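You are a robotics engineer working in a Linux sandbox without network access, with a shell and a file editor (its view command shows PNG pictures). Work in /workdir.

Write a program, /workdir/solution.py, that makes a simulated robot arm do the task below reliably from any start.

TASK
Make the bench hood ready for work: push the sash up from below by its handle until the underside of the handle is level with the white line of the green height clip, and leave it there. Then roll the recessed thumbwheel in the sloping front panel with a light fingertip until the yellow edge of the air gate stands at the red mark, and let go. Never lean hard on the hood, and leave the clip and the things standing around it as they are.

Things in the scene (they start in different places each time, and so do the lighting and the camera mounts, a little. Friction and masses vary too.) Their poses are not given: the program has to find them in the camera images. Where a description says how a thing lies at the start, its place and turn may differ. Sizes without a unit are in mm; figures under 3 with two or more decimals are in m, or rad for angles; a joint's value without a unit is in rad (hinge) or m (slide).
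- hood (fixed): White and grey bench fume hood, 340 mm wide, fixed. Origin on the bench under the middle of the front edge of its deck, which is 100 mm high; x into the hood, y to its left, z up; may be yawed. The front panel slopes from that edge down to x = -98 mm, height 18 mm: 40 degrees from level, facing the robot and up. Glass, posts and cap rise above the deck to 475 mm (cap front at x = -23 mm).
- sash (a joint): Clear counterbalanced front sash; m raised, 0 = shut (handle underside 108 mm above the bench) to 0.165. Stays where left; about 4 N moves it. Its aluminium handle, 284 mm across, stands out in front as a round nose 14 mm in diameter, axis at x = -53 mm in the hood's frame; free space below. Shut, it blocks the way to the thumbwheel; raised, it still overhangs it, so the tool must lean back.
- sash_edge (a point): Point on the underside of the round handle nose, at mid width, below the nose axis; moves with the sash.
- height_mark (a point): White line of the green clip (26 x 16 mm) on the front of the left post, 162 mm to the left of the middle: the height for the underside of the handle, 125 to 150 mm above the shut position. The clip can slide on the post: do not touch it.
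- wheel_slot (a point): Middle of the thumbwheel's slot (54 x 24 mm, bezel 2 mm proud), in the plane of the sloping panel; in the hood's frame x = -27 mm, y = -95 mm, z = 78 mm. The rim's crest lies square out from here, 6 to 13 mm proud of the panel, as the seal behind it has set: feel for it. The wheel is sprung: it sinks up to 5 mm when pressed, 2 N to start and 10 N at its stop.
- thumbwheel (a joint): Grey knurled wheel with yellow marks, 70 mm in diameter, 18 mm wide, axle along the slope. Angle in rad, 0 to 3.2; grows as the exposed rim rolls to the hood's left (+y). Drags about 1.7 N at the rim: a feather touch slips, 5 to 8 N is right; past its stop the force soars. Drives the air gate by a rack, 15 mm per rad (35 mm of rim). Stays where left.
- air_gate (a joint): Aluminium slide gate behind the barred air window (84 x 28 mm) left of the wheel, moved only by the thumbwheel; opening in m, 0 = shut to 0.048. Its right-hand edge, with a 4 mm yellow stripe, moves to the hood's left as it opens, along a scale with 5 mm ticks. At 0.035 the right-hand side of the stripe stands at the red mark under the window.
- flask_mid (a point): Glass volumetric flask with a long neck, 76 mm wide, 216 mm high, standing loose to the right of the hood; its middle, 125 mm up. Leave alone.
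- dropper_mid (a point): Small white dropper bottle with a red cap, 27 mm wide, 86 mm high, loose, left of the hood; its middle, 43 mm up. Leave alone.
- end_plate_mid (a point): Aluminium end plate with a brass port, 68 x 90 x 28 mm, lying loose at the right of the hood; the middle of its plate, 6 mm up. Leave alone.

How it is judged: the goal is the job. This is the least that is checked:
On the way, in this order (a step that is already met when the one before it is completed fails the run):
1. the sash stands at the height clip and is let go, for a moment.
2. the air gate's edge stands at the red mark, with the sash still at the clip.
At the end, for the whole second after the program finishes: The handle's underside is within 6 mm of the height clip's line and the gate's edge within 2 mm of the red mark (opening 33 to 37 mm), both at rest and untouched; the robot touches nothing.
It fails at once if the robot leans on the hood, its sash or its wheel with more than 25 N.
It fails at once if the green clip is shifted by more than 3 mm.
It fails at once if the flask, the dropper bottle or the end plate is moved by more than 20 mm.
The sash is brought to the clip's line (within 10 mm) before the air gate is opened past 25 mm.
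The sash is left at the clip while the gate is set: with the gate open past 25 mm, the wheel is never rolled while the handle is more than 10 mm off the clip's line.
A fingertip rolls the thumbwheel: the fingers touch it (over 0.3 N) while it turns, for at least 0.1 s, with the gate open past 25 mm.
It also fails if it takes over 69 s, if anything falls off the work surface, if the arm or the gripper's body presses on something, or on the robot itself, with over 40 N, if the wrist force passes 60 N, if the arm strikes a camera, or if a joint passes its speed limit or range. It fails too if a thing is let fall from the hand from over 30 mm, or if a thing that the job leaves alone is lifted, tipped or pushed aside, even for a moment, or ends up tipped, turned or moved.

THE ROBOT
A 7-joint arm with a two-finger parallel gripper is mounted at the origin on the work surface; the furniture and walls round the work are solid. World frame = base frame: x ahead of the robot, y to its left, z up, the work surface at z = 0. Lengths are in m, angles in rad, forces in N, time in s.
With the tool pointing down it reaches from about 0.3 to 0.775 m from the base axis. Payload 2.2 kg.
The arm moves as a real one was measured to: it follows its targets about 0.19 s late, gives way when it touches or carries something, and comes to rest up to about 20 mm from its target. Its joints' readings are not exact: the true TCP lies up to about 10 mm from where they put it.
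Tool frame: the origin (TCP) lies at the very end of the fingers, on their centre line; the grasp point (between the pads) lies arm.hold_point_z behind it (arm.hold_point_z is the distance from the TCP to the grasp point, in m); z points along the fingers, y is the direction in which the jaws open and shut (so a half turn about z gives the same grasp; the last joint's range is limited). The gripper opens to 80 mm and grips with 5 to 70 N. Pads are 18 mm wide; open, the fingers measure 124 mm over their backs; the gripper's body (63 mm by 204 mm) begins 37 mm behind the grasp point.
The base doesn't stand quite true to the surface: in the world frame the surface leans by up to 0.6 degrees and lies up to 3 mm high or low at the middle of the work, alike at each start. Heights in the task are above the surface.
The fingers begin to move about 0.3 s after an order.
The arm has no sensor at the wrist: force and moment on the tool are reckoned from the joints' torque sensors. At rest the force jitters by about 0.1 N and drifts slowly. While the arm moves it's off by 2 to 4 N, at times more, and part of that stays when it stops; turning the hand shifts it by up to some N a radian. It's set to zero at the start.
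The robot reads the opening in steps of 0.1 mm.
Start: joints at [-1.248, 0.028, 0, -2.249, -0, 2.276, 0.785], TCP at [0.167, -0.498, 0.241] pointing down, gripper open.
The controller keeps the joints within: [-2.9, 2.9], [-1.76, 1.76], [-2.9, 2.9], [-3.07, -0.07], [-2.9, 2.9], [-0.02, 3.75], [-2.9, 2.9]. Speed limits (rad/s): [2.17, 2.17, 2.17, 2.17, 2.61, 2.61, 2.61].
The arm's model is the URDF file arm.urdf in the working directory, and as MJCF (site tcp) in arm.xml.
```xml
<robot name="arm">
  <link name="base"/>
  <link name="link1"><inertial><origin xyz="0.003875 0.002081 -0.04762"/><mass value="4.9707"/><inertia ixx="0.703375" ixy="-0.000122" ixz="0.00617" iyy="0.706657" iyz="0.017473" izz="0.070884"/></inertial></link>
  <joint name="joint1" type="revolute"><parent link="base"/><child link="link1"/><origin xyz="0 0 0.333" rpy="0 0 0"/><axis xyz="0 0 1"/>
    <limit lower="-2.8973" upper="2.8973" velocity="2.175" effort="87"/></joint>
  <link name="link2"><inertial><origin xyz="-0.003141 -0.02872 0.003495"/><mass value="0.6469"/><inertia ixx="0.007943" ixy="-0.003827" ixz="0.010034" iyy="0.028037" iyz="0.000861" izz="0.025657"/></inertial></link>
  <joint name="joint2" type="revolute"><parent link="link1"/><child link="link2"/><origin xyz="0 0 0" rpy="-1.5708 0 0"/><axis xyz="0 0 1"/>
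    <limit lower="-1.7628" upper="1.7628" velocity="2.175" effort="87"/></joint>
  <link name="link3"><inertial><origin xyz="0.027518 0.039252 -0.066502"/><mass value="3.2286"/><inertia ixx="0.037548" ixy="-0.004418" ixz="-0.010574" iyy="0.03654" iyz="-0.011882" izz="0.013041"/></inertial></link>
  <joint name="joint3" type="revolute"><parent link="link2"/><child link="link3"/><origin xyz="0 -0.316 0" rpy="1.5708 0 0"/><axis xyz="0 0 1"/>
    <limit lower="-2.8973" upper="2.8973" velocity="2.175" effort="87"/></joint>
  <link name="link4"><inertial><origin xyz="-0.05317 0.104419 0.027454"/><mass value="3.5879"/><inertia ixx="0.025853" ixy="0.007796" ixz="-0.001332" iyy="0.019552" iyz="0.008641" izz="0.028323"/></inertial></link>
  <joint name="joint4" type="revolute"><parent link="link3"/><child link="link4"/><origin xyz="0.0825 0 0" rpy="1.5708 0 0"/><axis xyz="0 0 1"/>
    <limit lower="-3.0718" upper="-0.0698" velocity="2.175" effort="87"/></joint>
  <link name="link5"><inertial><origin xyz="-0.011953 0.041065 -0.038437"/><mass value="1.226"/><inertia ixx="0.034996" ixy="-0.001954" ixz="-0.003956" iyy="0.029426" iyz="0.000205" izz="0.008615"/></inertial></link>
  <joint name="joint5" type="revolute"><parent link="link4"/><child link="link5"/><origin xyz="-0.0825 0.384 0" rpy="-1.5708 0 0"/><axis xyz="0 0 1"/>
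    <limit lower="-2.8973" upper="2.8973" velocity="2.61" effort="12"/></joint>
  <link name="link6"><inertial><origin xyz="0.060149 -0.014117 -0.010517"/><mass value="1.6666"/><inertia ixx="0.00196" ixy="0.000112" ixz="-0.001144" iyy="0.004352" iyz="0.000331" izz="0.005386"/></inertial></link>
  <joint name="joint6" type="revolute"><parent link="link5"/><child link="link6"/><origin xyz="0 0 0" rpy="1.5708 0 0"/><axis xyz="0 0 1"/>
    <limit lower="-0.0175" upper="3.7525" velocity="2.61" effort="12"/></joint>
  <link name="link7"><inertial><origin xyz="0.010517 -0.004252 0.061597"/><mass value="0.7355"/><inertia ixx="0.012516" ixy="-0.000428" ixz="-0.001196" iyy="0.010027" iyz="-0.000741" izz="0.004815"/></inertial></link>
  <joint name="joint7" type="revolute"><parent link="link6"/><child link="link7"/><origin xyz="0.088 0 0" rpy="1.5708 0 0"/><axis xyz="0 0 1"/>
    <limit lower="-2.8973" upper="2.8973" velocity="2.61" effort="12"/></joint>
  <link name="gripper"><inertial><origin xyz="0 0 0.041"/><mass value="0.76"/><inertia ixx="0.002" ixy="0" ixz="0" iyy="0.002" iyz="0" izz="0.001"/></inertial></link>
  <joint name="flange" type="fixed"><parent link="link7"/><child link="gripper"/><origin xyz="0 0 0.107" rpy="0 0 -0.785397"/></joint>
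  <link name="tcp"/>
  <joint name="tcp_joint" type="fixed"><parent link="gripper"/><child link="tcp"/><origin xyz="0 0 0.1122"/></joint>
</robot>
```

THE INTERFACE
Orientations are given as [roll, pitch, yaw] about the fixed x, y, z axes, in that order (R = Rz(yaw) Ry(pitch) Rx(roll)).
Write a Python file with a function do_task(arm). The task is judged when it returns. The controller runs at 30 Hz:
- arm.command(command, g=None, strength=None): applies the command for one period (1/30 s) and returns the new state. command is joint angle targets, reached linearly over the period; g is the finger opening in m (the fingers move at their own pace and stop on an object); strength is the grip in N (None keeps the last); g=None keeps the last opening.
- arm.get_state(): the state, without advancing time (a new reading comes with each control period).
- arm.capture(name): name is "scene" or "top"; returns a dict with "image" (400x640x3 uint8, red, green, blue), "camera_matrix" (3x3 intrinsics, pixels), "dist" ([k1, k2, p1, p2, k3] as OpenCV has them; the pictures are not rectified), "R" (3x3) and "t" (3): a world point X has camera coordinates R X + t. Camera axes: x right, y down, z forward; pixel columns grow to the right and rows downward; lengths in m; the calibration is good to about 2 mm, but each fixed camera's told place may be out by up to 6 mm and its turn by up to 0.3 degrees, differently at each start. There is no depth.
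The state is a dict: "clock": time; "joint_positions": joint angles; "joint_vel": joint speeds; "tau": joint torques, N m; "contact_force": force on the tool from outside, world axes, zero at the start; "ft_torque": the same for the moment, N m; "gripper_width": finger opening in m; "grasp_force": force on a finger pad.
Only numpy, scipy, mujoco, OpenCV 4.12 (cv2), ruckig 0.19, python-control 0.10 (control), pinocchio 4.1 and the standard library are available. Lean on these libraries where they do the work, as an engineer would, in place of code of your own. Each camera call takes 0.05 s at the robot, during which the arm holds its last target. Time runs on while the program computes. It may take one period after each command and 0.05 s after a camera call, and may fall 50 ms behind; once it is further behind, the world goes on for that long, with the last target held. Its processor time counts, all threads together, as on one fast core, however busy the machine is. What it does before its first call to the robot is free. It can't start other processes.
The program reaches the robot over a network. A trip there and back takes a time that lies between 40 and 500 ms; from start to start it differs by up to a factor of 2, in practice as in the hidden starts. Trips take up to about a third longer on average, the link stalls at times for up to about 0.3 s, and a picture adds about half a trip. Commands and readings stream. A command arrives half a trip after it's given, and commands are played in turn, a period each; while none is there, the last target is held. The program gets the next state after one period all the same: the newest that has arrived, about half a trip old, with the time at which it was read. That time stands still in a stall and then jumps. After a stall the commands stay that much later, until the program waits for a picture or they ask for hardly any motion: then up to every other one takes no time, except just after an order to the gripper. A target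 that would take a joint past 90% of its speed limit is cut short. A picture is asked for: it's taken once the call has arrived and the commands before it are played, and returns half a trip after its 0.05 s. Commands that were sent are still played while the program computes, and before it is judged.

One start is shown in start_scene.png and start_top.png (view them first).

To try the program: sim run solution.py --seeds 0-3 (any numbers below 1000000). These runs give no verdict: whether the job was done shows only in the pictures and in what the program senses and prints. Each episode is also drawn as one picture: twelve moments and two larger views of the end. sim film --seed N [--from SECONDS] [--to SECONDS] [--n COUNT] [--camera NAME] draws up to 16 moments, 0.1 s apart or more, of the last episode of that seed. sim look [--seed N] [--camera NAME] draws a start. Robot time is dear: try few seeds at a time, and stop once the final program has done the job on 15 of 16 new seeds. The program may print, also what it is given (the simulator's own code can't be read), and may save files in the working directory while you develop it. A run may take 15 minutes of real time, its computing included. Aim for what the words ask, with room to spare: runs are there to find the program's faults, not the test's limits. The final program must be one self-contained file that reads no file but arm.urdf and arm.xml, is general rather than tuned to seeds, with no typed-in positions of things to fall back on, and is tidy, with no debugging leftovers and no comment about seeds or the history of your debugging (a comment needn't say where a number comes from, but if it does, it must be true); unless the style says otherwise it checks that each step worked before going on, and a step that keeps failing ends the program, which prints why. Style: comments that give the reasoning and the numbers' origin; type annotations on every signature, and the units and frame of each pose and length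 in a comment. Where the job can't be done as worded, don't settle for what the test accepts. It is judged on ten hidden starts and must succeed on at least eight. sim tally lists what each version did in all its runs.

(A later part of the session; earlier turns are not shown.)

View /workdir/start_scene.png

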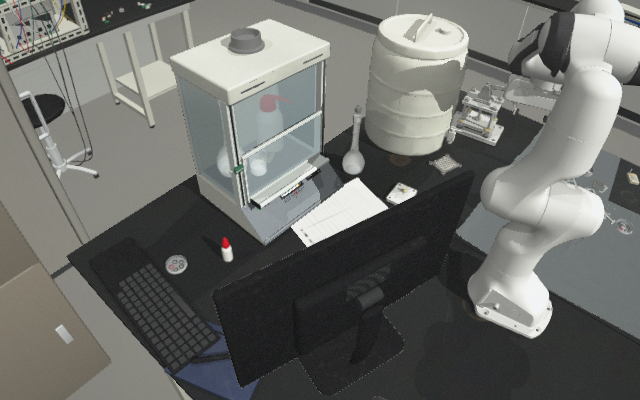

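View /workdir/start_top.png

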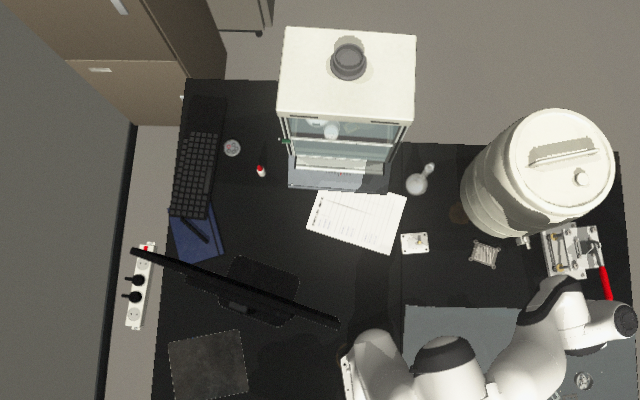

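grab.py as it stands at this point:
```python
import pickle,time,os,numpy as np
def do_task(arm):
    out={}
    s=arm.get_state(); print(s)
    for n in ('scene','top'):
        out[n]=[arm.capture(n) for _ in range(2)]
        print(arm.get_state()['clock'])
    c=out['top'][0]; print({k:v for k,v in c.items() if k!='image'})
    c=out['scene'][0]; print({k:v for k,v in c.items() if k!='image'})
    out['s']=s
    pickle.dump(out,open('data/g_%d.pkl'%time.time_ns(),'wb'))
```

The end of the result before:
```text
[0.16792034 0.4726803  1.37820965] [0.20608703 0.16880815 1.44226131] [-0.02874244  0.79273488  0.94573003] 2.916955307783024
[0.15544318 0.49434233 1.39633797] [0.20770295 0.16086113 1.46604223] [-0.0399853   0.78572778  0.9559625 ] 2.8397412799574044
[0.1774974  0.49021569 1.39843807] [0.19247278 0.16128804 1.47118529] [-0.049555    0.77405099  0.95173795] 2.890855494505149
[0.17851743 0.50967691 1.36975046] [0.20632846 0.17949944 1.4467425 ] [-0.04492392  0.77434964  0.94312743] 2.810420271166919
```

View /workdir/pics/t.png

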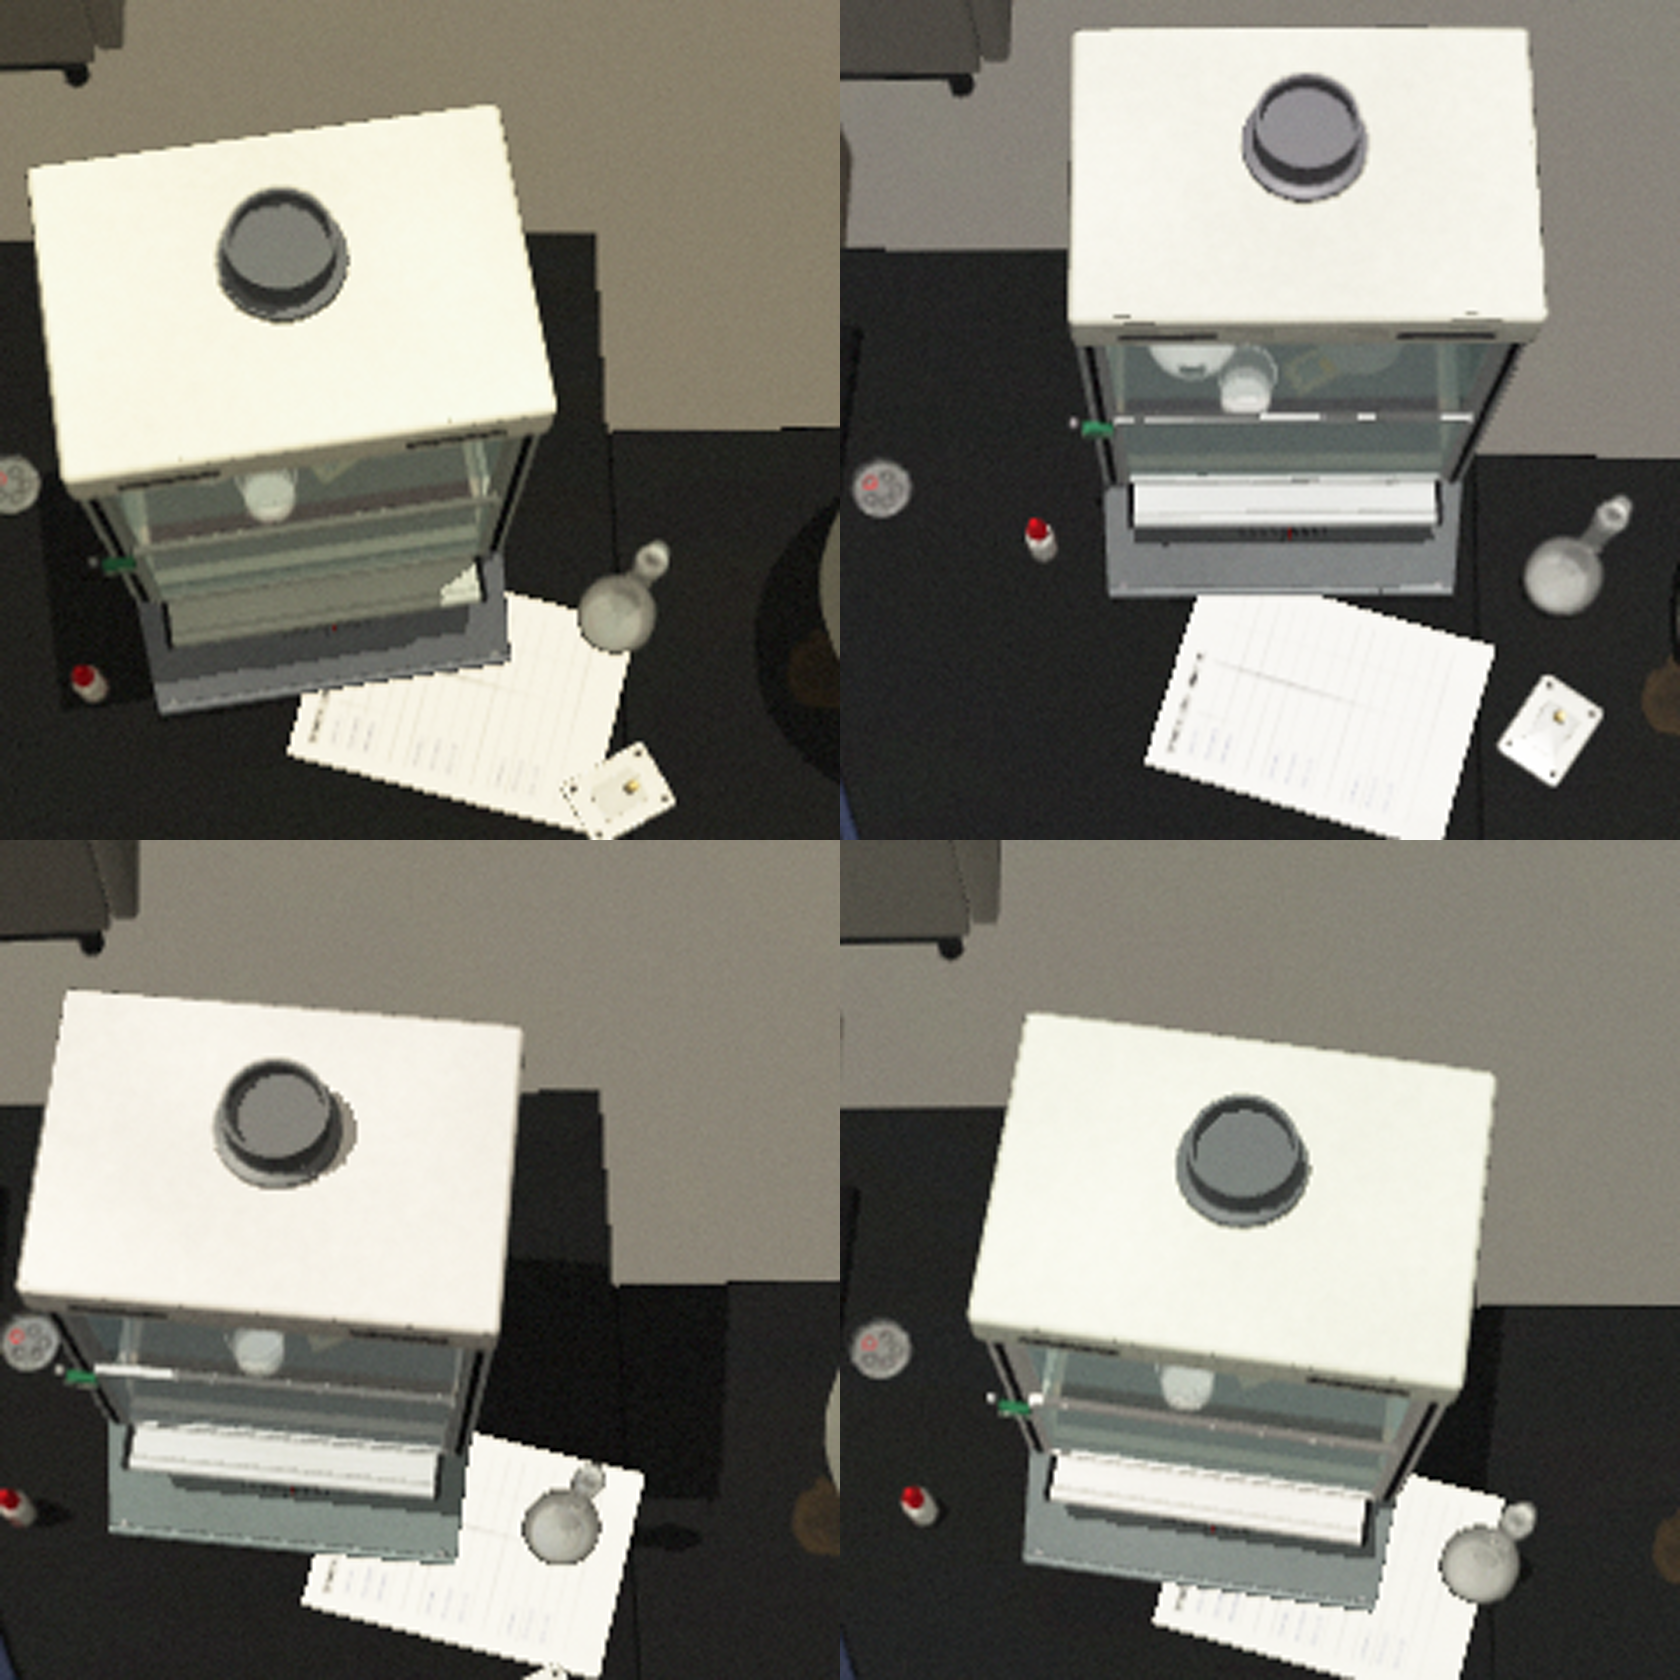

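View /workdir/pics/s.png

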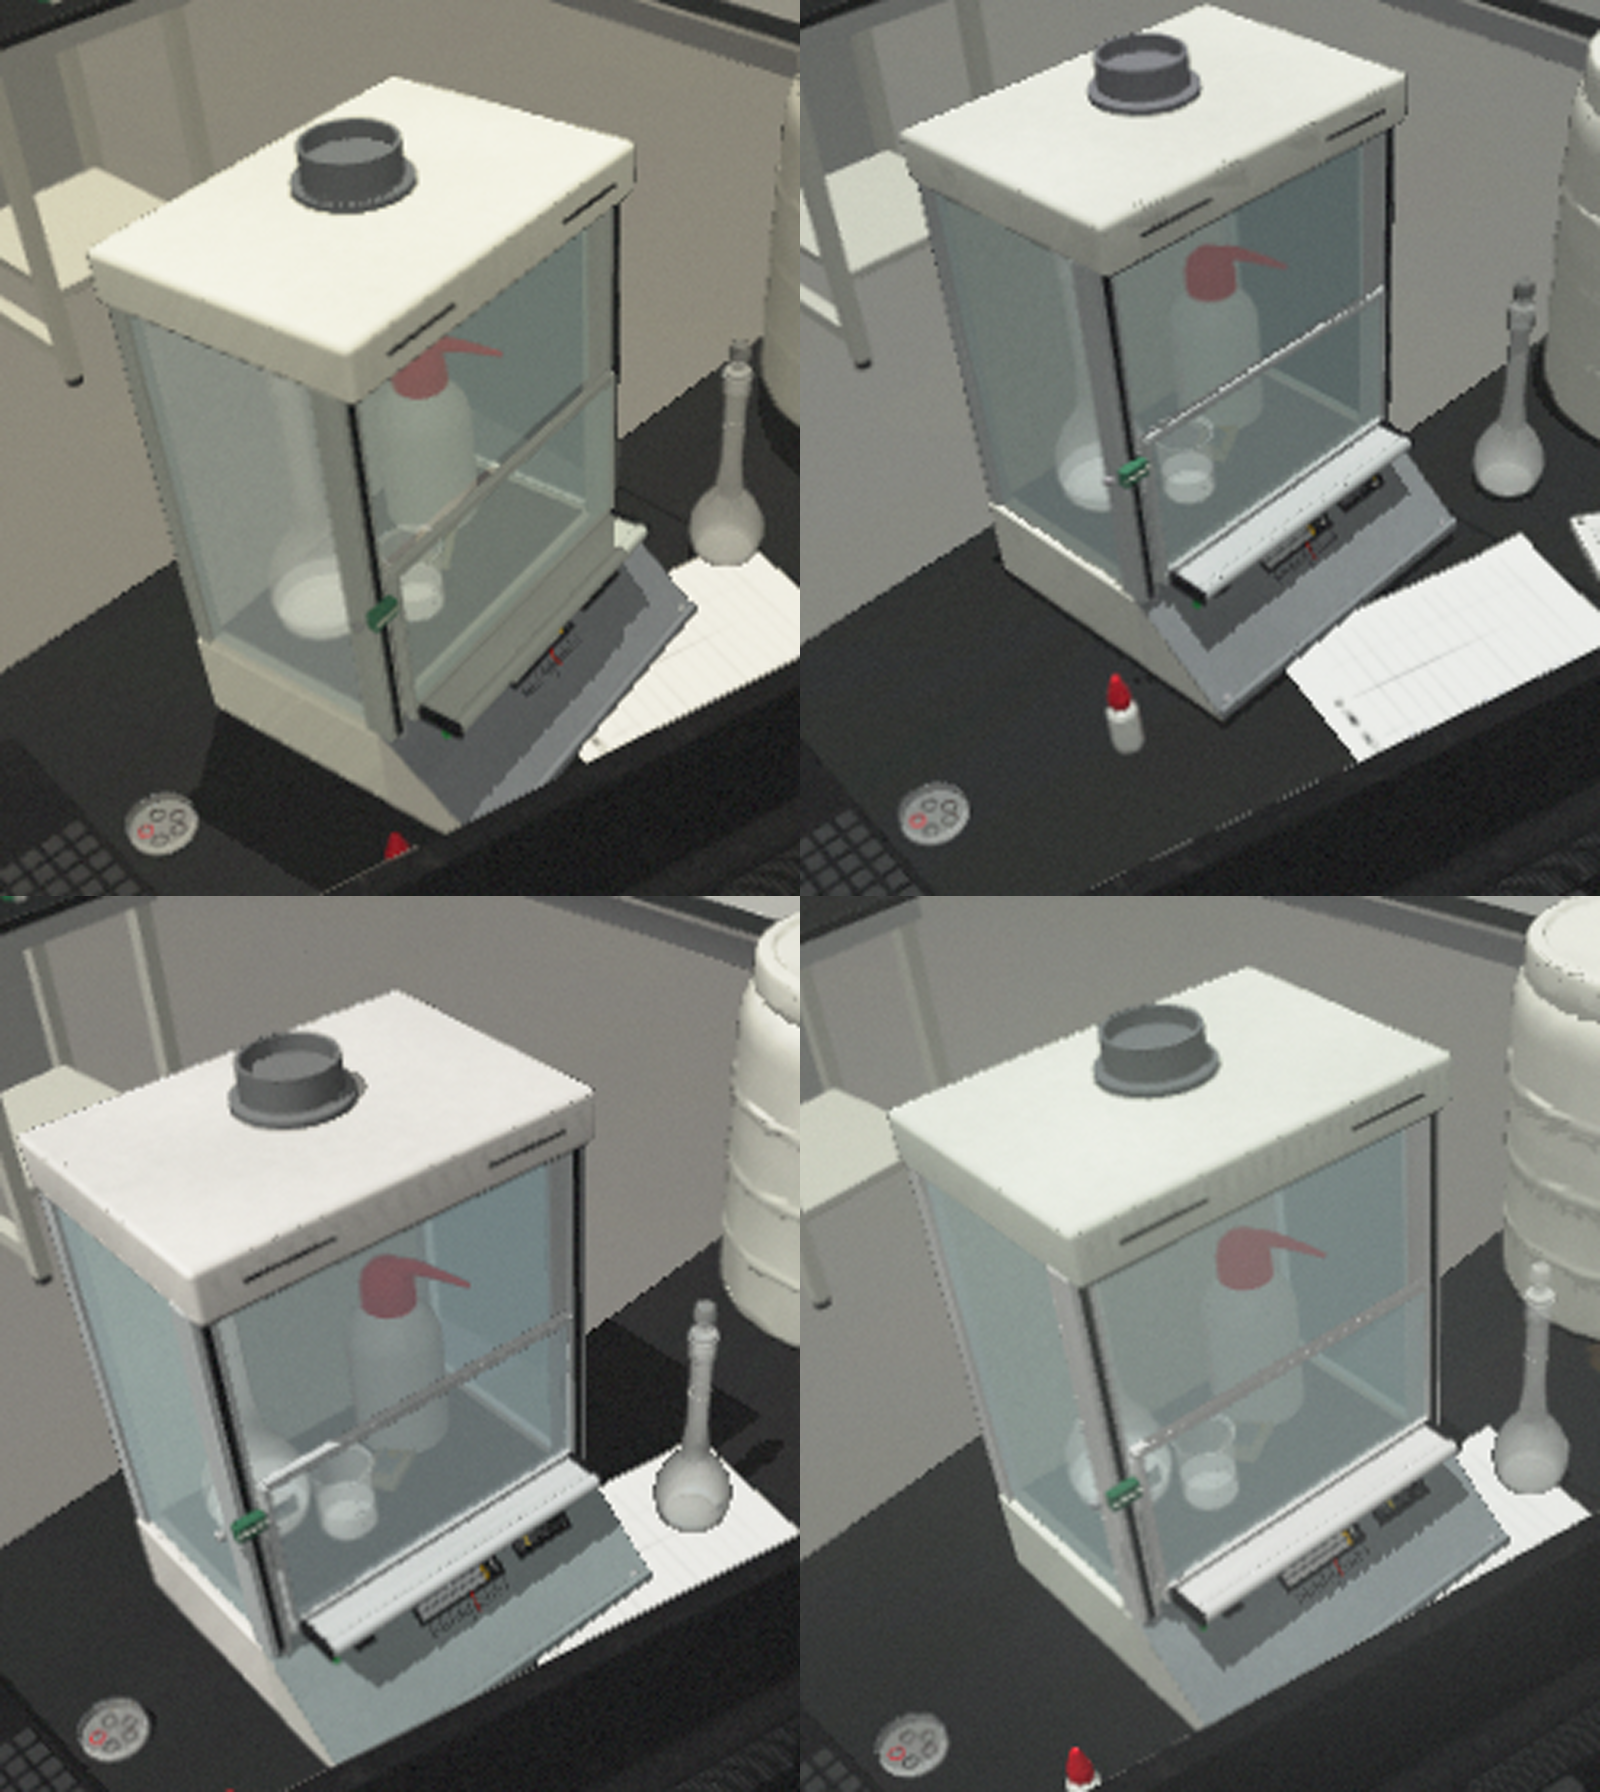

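```bash
cd /workdir; cat > g.py <<'E'
import pickle,glob,cv2,numpy as np
from scipy.optimize import least_squares
from scipy.ndimage import map_coordinates
def load():
    D=[]
    for f in sorted(glob.glob('data/g_*.pkl')):
        d=pickle.load(open(f,'rb')); o={}
        for n in('scene','top'):
            c=dict(d[n][0]); c['image']=np.mean([x['image'] for x in d[n]],0).astype(np.float32); o[n]=c
        D.append(o)
    return D
def proj(c,P):
    X=P@c['R'].T+c['t']; x=X[...,:2]/X[...,2:]; r2=(x**2).sum(-1,keepdims=True)
    x=x*(1+c['dist'][0]*r2); K=c['camera_matrix']; return x*K[0,0]+K[:2,2]
def back(c,uv,z):
    x=cv2.undistortPoints(np.array(uv,float).reshape(-1,1,2),c['camera_matrix'],c['dist']).reshape(-1,2)
    d=np.c_[x,np.ones(len(x))]@c['R']; o=-c['R'].T@c['t']; return o+d*((z-o[2])/d[:,2:])
def H(p,P):
    c,s=np.cos(p[2]),np.sin(p[2]); return P@np.array([[c,s,0],[-s,c,0],[0,0,1]])+[p[0],p[1],0]
def samp(c,P,order=1):
    uv=proj(c,P); return np.stack([map_coordinates(c['image'][...,k].astype(np.float32),[uv[...,1],uv[...,0]],order=order) for k in range(3)],-1)
def cap(c):
    g=c['image'].mean(2); out=[]
    for th in (170,190,210):
        m=(g>th).astype(np.uint8); m=cv2.morphologyEx(m,cv2.MORPH_OPEN,np.ones((3,3)))
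        for k in cv2.findContours(m,cv2.RETR_EXTERNAL,cv2.CHAIN_APPROX_NONE)[0]:
            if cv2.contourArea(k)<3000: continue
            P=back(c,k.reshape(-1,2),.475)[:,:2].astype(np.float32); r=cv2.minAreaRect(P)
            if cv2.contourArea(P)/(r[1][0]*r[1][1])>.9 and max(r[1])>.3: out.append((th,r))
    return out
if __name__=='__main__':
    for d in load():
        for n in d:
            for th,r in cap(d[n]): print(n,th,np.round(r[0],4),np.round(r[1],4),round(r[2],2))
        print()
E
python g.py
```

```text
top 170 [0.6737 0.21  ] [0.2357 0.3358] 7.62
top 190 [0.674  0.2101] [0.2347 0.3355] 7.54
top 210 [0.6746 0.2099] [0.2334 0.3348] 7.54

top 170 [0.7867 0.0978] [0.2359 0.3379] 1.56
top 190 [0.7873 0.0977] [0.2342 0.3372] 1.43
top 210 [0.7873 0.0972] [0.234  0.3352] 1.41

top 170 [0.6766 0.2211] [0.3374 0.2383] 82.93
top 190 [0.6764 0.2211] [0.335  0.2368] 82.9
top 210 [0.6767 0.2213] [0.3342 0.2356] 82.96

top 170 [0.6543 0.1531] [0.3378 0.238 ] 81.45
top 190 [0.6547 0.1533] [0.3368 0.2367] 81.55
top 210 [0.6546 0.1538] [0.3355 0.2342] 81.53
```

```bash
cd /workdir; cat > v2.py <<'E'
from g import *
D=load()
def pose(c):
    r=cap(c)[0][1]; a=np.radians(r[2]); 
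    if r[1][0]>r[1][1]: a-=np.pi/2
    return np.array([r[0][0]-.096*np.cos(a),r[0][1]-.096*np.sin(a),a])
def lines():
    L=[]
    def poly(*P):
        for a,b in zip(P[:-1],P[1:]): L.append((np.array(a)/1000,np.array(b)/1000))
    poly((-23,170,475),(-23,-170,475),(217,-170,475),(217,170,475),(-23,170,475))
    poly((0,170,100),(-98,170,18),(-98,-170,18),(0,-170,100))
    poly((-98,170,18),(-98,170,0),(210,170,0),(210,170,100),(0,170,100))
    poly((-53,142,122),(-53,-142,122))
    poly((-27,-68,78),(-27,-122,78))
    poly((-20,162,233),(-20,162,258))
    return L
if __name__=='__main__':
  for i in (1,2):
    d=D[i]; p=pose(d['top']); print(p); O=[]
    for n,(x0,y0,x1,y1) in (('scene',(130,10,360,290)),('top',(230,10,440,290))):
        c=d[n]; S=4.5
        im=cv2.resize(c['image'][y0:y1,x0:x1,::-1].astype(np.uint8),None,fx=S,fy=S,interpolation=cv2.INTER_CUBIC)
        for a,b in lines():
            for q in (proj(c,H(p,np.linspace(a,b,40)))-[x0,y0]+.5)*S-.5: cv2.circle(im,tuple(np.round(q).astype(int)),1,(0,0,255),-1)
        O.append(im)
    cv2.imwrite(f'pics/o{i}.png',np.hstack(O))
E
python v2.py
```

View /workdir/pics/o1.png

View /workdir/pics/o2.png

```text
[0.69074617 0.09522761 0.02723783]
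[ 0.58137896  0.23289557 -0.12339917]
```

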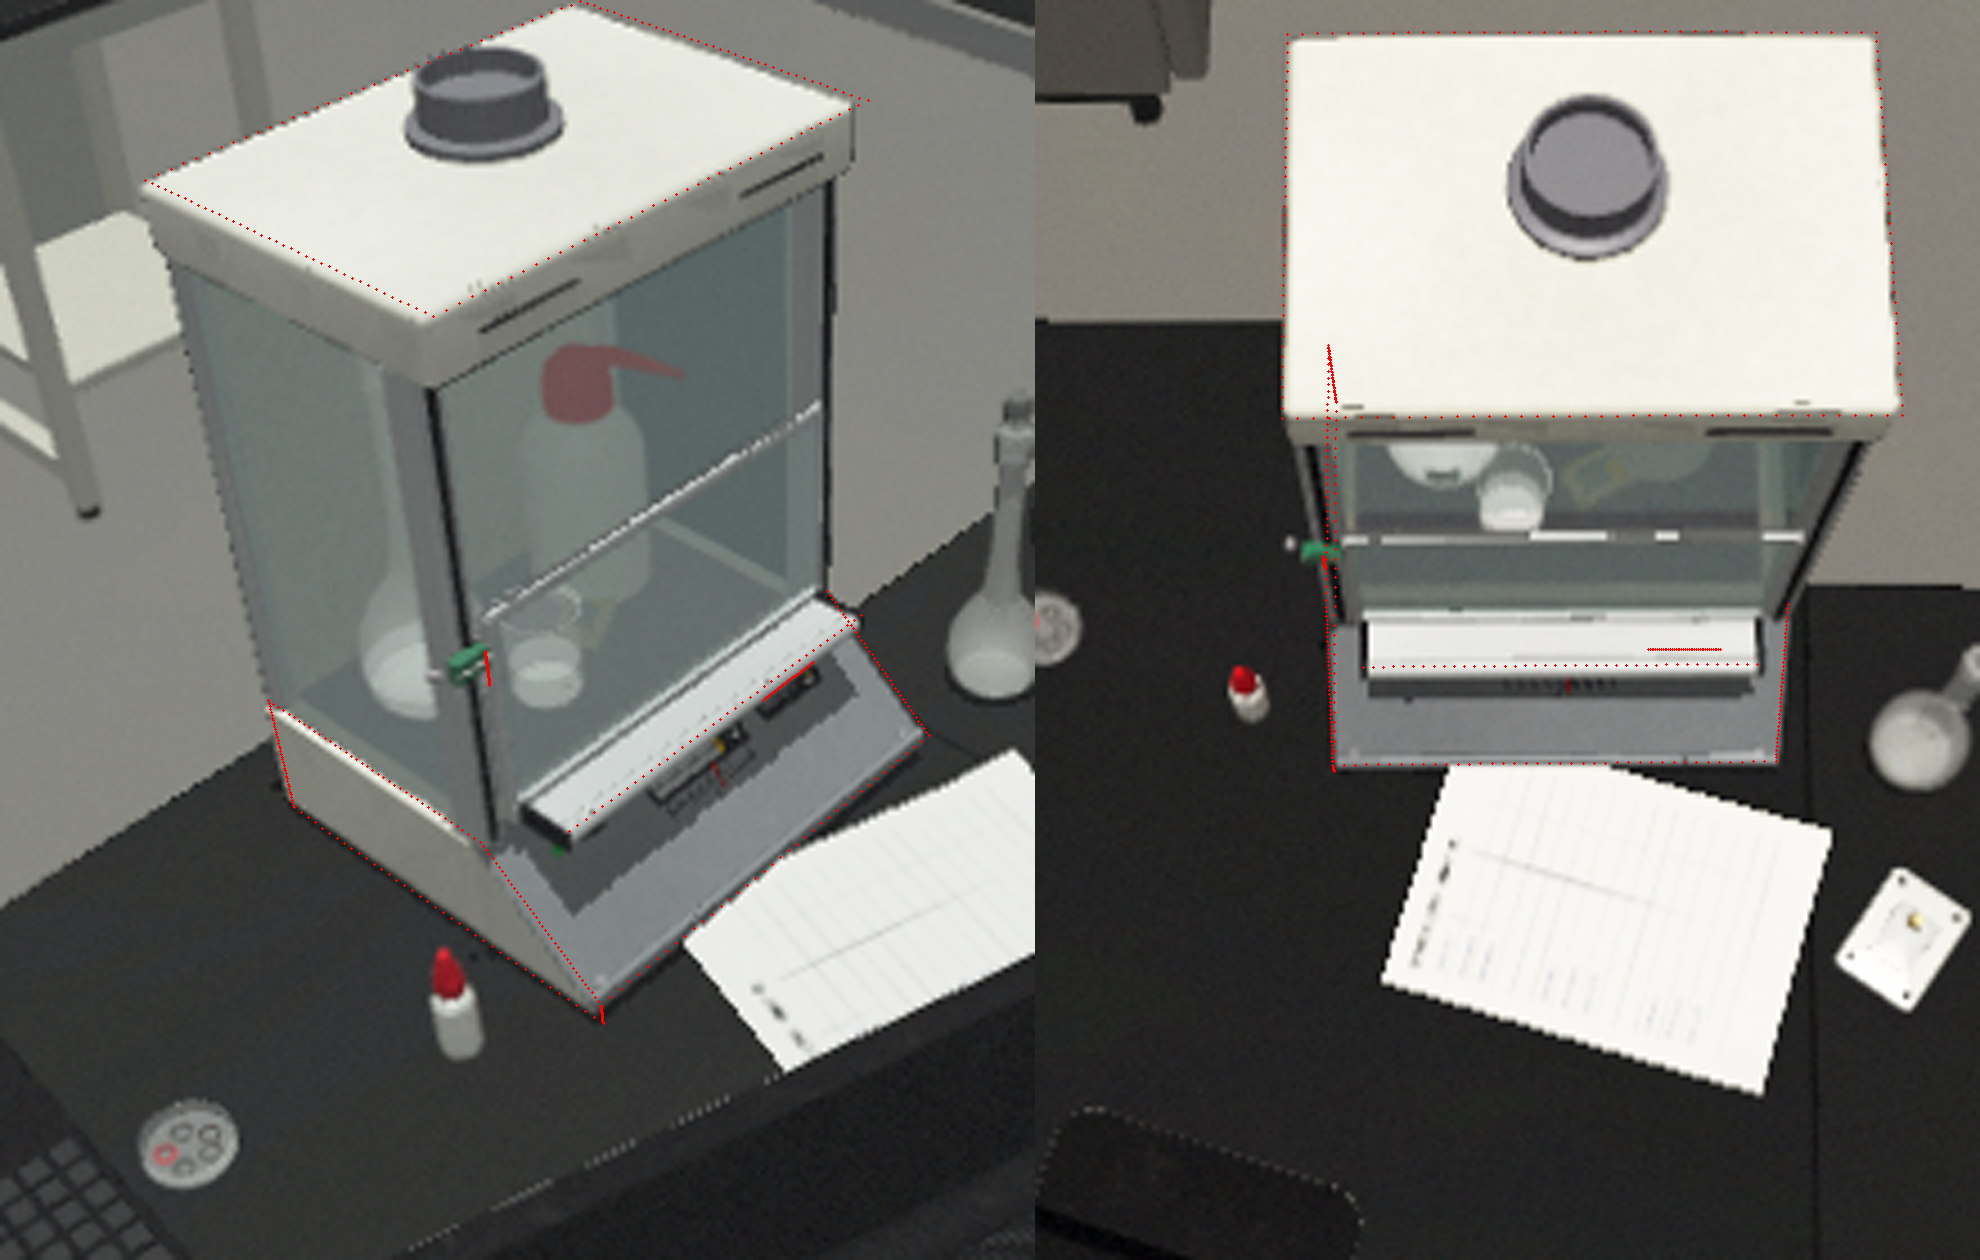

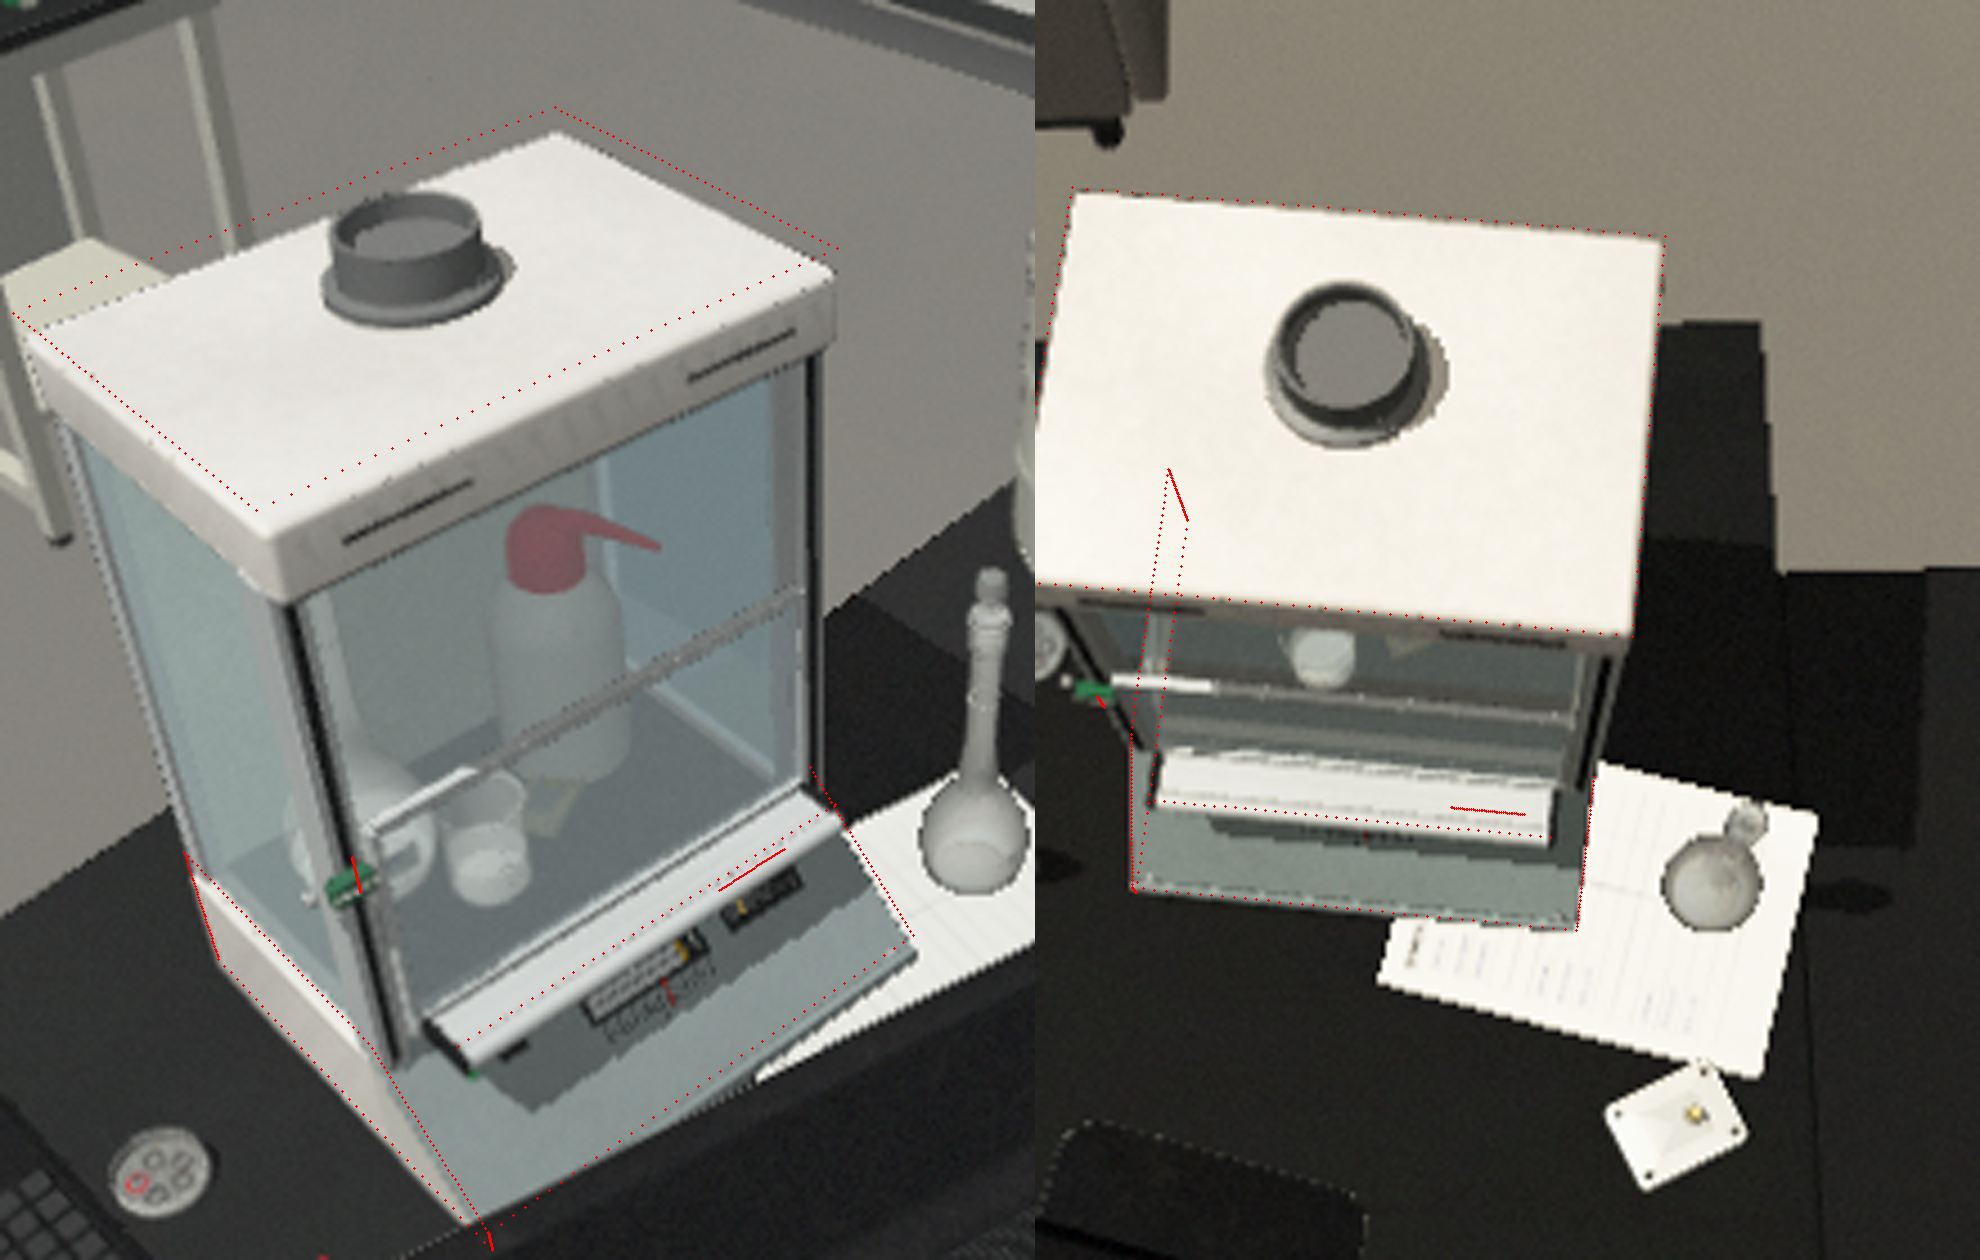

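```bash
cd /workdir; cat > grab.py <<'E'
import pickle,time,os,numpy as np
def do_task(arm):
    out={}
    for n in ('scene','top'):
        out[n]=[arm.capture(n) for _ in range(2)]
    print(arm.get_state()['clock'],arm.hold_point_z,out['top'][0]['t'])
    pickle.dump(out,open('data/g_%d.pkl'%time.time_ns(),'wb'))
E
sim run grab.py --seeds 4-15 | grep -v -e peaks -e printed; cat > v3.py <<'E'
from v2 import *
T=[];S=[]
for d in D:
    print(np.round(pose(d['top']),3), d['top']['t'].round(3))
    T.append(d['top']['image'][0:330,120:520,::-1]); S.append(d['scene']['image'][0:330,100:500,::-1])
cv2.imwrite('pics/t.png',np.vstack([np.hstack(T[i:i+4]) for i in range(0,16,4)]))
cv2.imwrite('pics/s.png',np.vstack([np.hstack(S[i:i+4]) for i in range(0,16,4)]))
E
python v3.py
```

View /workdir/pics/t.png

View /workdir/pics/s.png

```text
seed 4: ran (1.74 s)
    0.425 0.0088 [0.18984508 0.50063697 1.36193996]
seed 5: ran (1.77 s)
    0.45 0.0088 [0.17871797 0.49568146 1.39340406]
seed 6: ran (1.74 s)
    0.425 0.0088 [0.12720098 0.49481882 1.39919361]
seed 7: ran (1.79 s)
    0.4667 0.0088 [0.14541535 0.48627136 1.37391692]
seed 8: ran (1.82 s)
    0.5 0.0088 [0.19888824 0.48769722 1.38554572]
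seed 9: ran (1.74 s)
    0.425 0.0088 [0.14415954 0.51511995 1.38657034]
seed 10: ran (1.74 s)
    0.425 0.0088 [0.19985684 0.47505    1.40287513]
seed 11: ran (1.74 s)
    0.425 0.0088 [0.1587053  0.51222444 1.35942029]
seed 12: ran (1.74 s)
    0.425 0.0088 [0.15152398 0.50189938 1.39719057]
seed 13: ran (1.76 s)
    0.4417 0.0088 [0.18316917 0.48001771 1.37885504]
seed 14: ran (1.76 s)
    0.4417 0.0088 [0.17020321 0.5122015  1.35760623]
seed 15: ran (1.74 s)
    0.425 0.0088 [0.14730173 0.50596564 1.36095992]
12 run
[0.579 0.197 0.133] [0.168 0.473 1.378]
[0.691 0.095 0.027] [0.155 0.494 1.396]
[ 0.581  0.233 -0.123] [0.177 0.49  1.398]
[ 0.559  0.167 -0.149] [0.179 0.51  1.37 ]
[ 0.62   0.144 -0.034] [0.127 0.495 1.399]
[ 0.591  0.197 -0.131] [0.19  0.501 1.362]
[ 0.653  0.181 -0.069] [0.179 0.496 1.393]
[ 0.564  0.217 -0.079] [0.145 0.486 1.374]
[ 0.666  0.122 -0.109] [0.2   0.475 1.403]
[ 0.567  0.172 -0.139] [0.159 0.512 1.359]
[0.637 0.156 0.077] [0.144 0.515 1.387]
[0.597 0.224 0.083] [0.199 0.488 1.386]
[ 0.546  0.109 -0.101] [0.152 0.502 1.397]
[0.577 0.22  0.112] [0.17  0.512 1.358]
[ 0.665  0.187 -0.075] [0.183 0.48  1.379]
[ 0.591  0.225 -0.135] [0.147 0.506 1.361]
[ WARN:0@0.407] global loadsave.cpp:1063 imwrite_ Unsupported depth image for selected encoder is fallbacked to CV_8U.
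```

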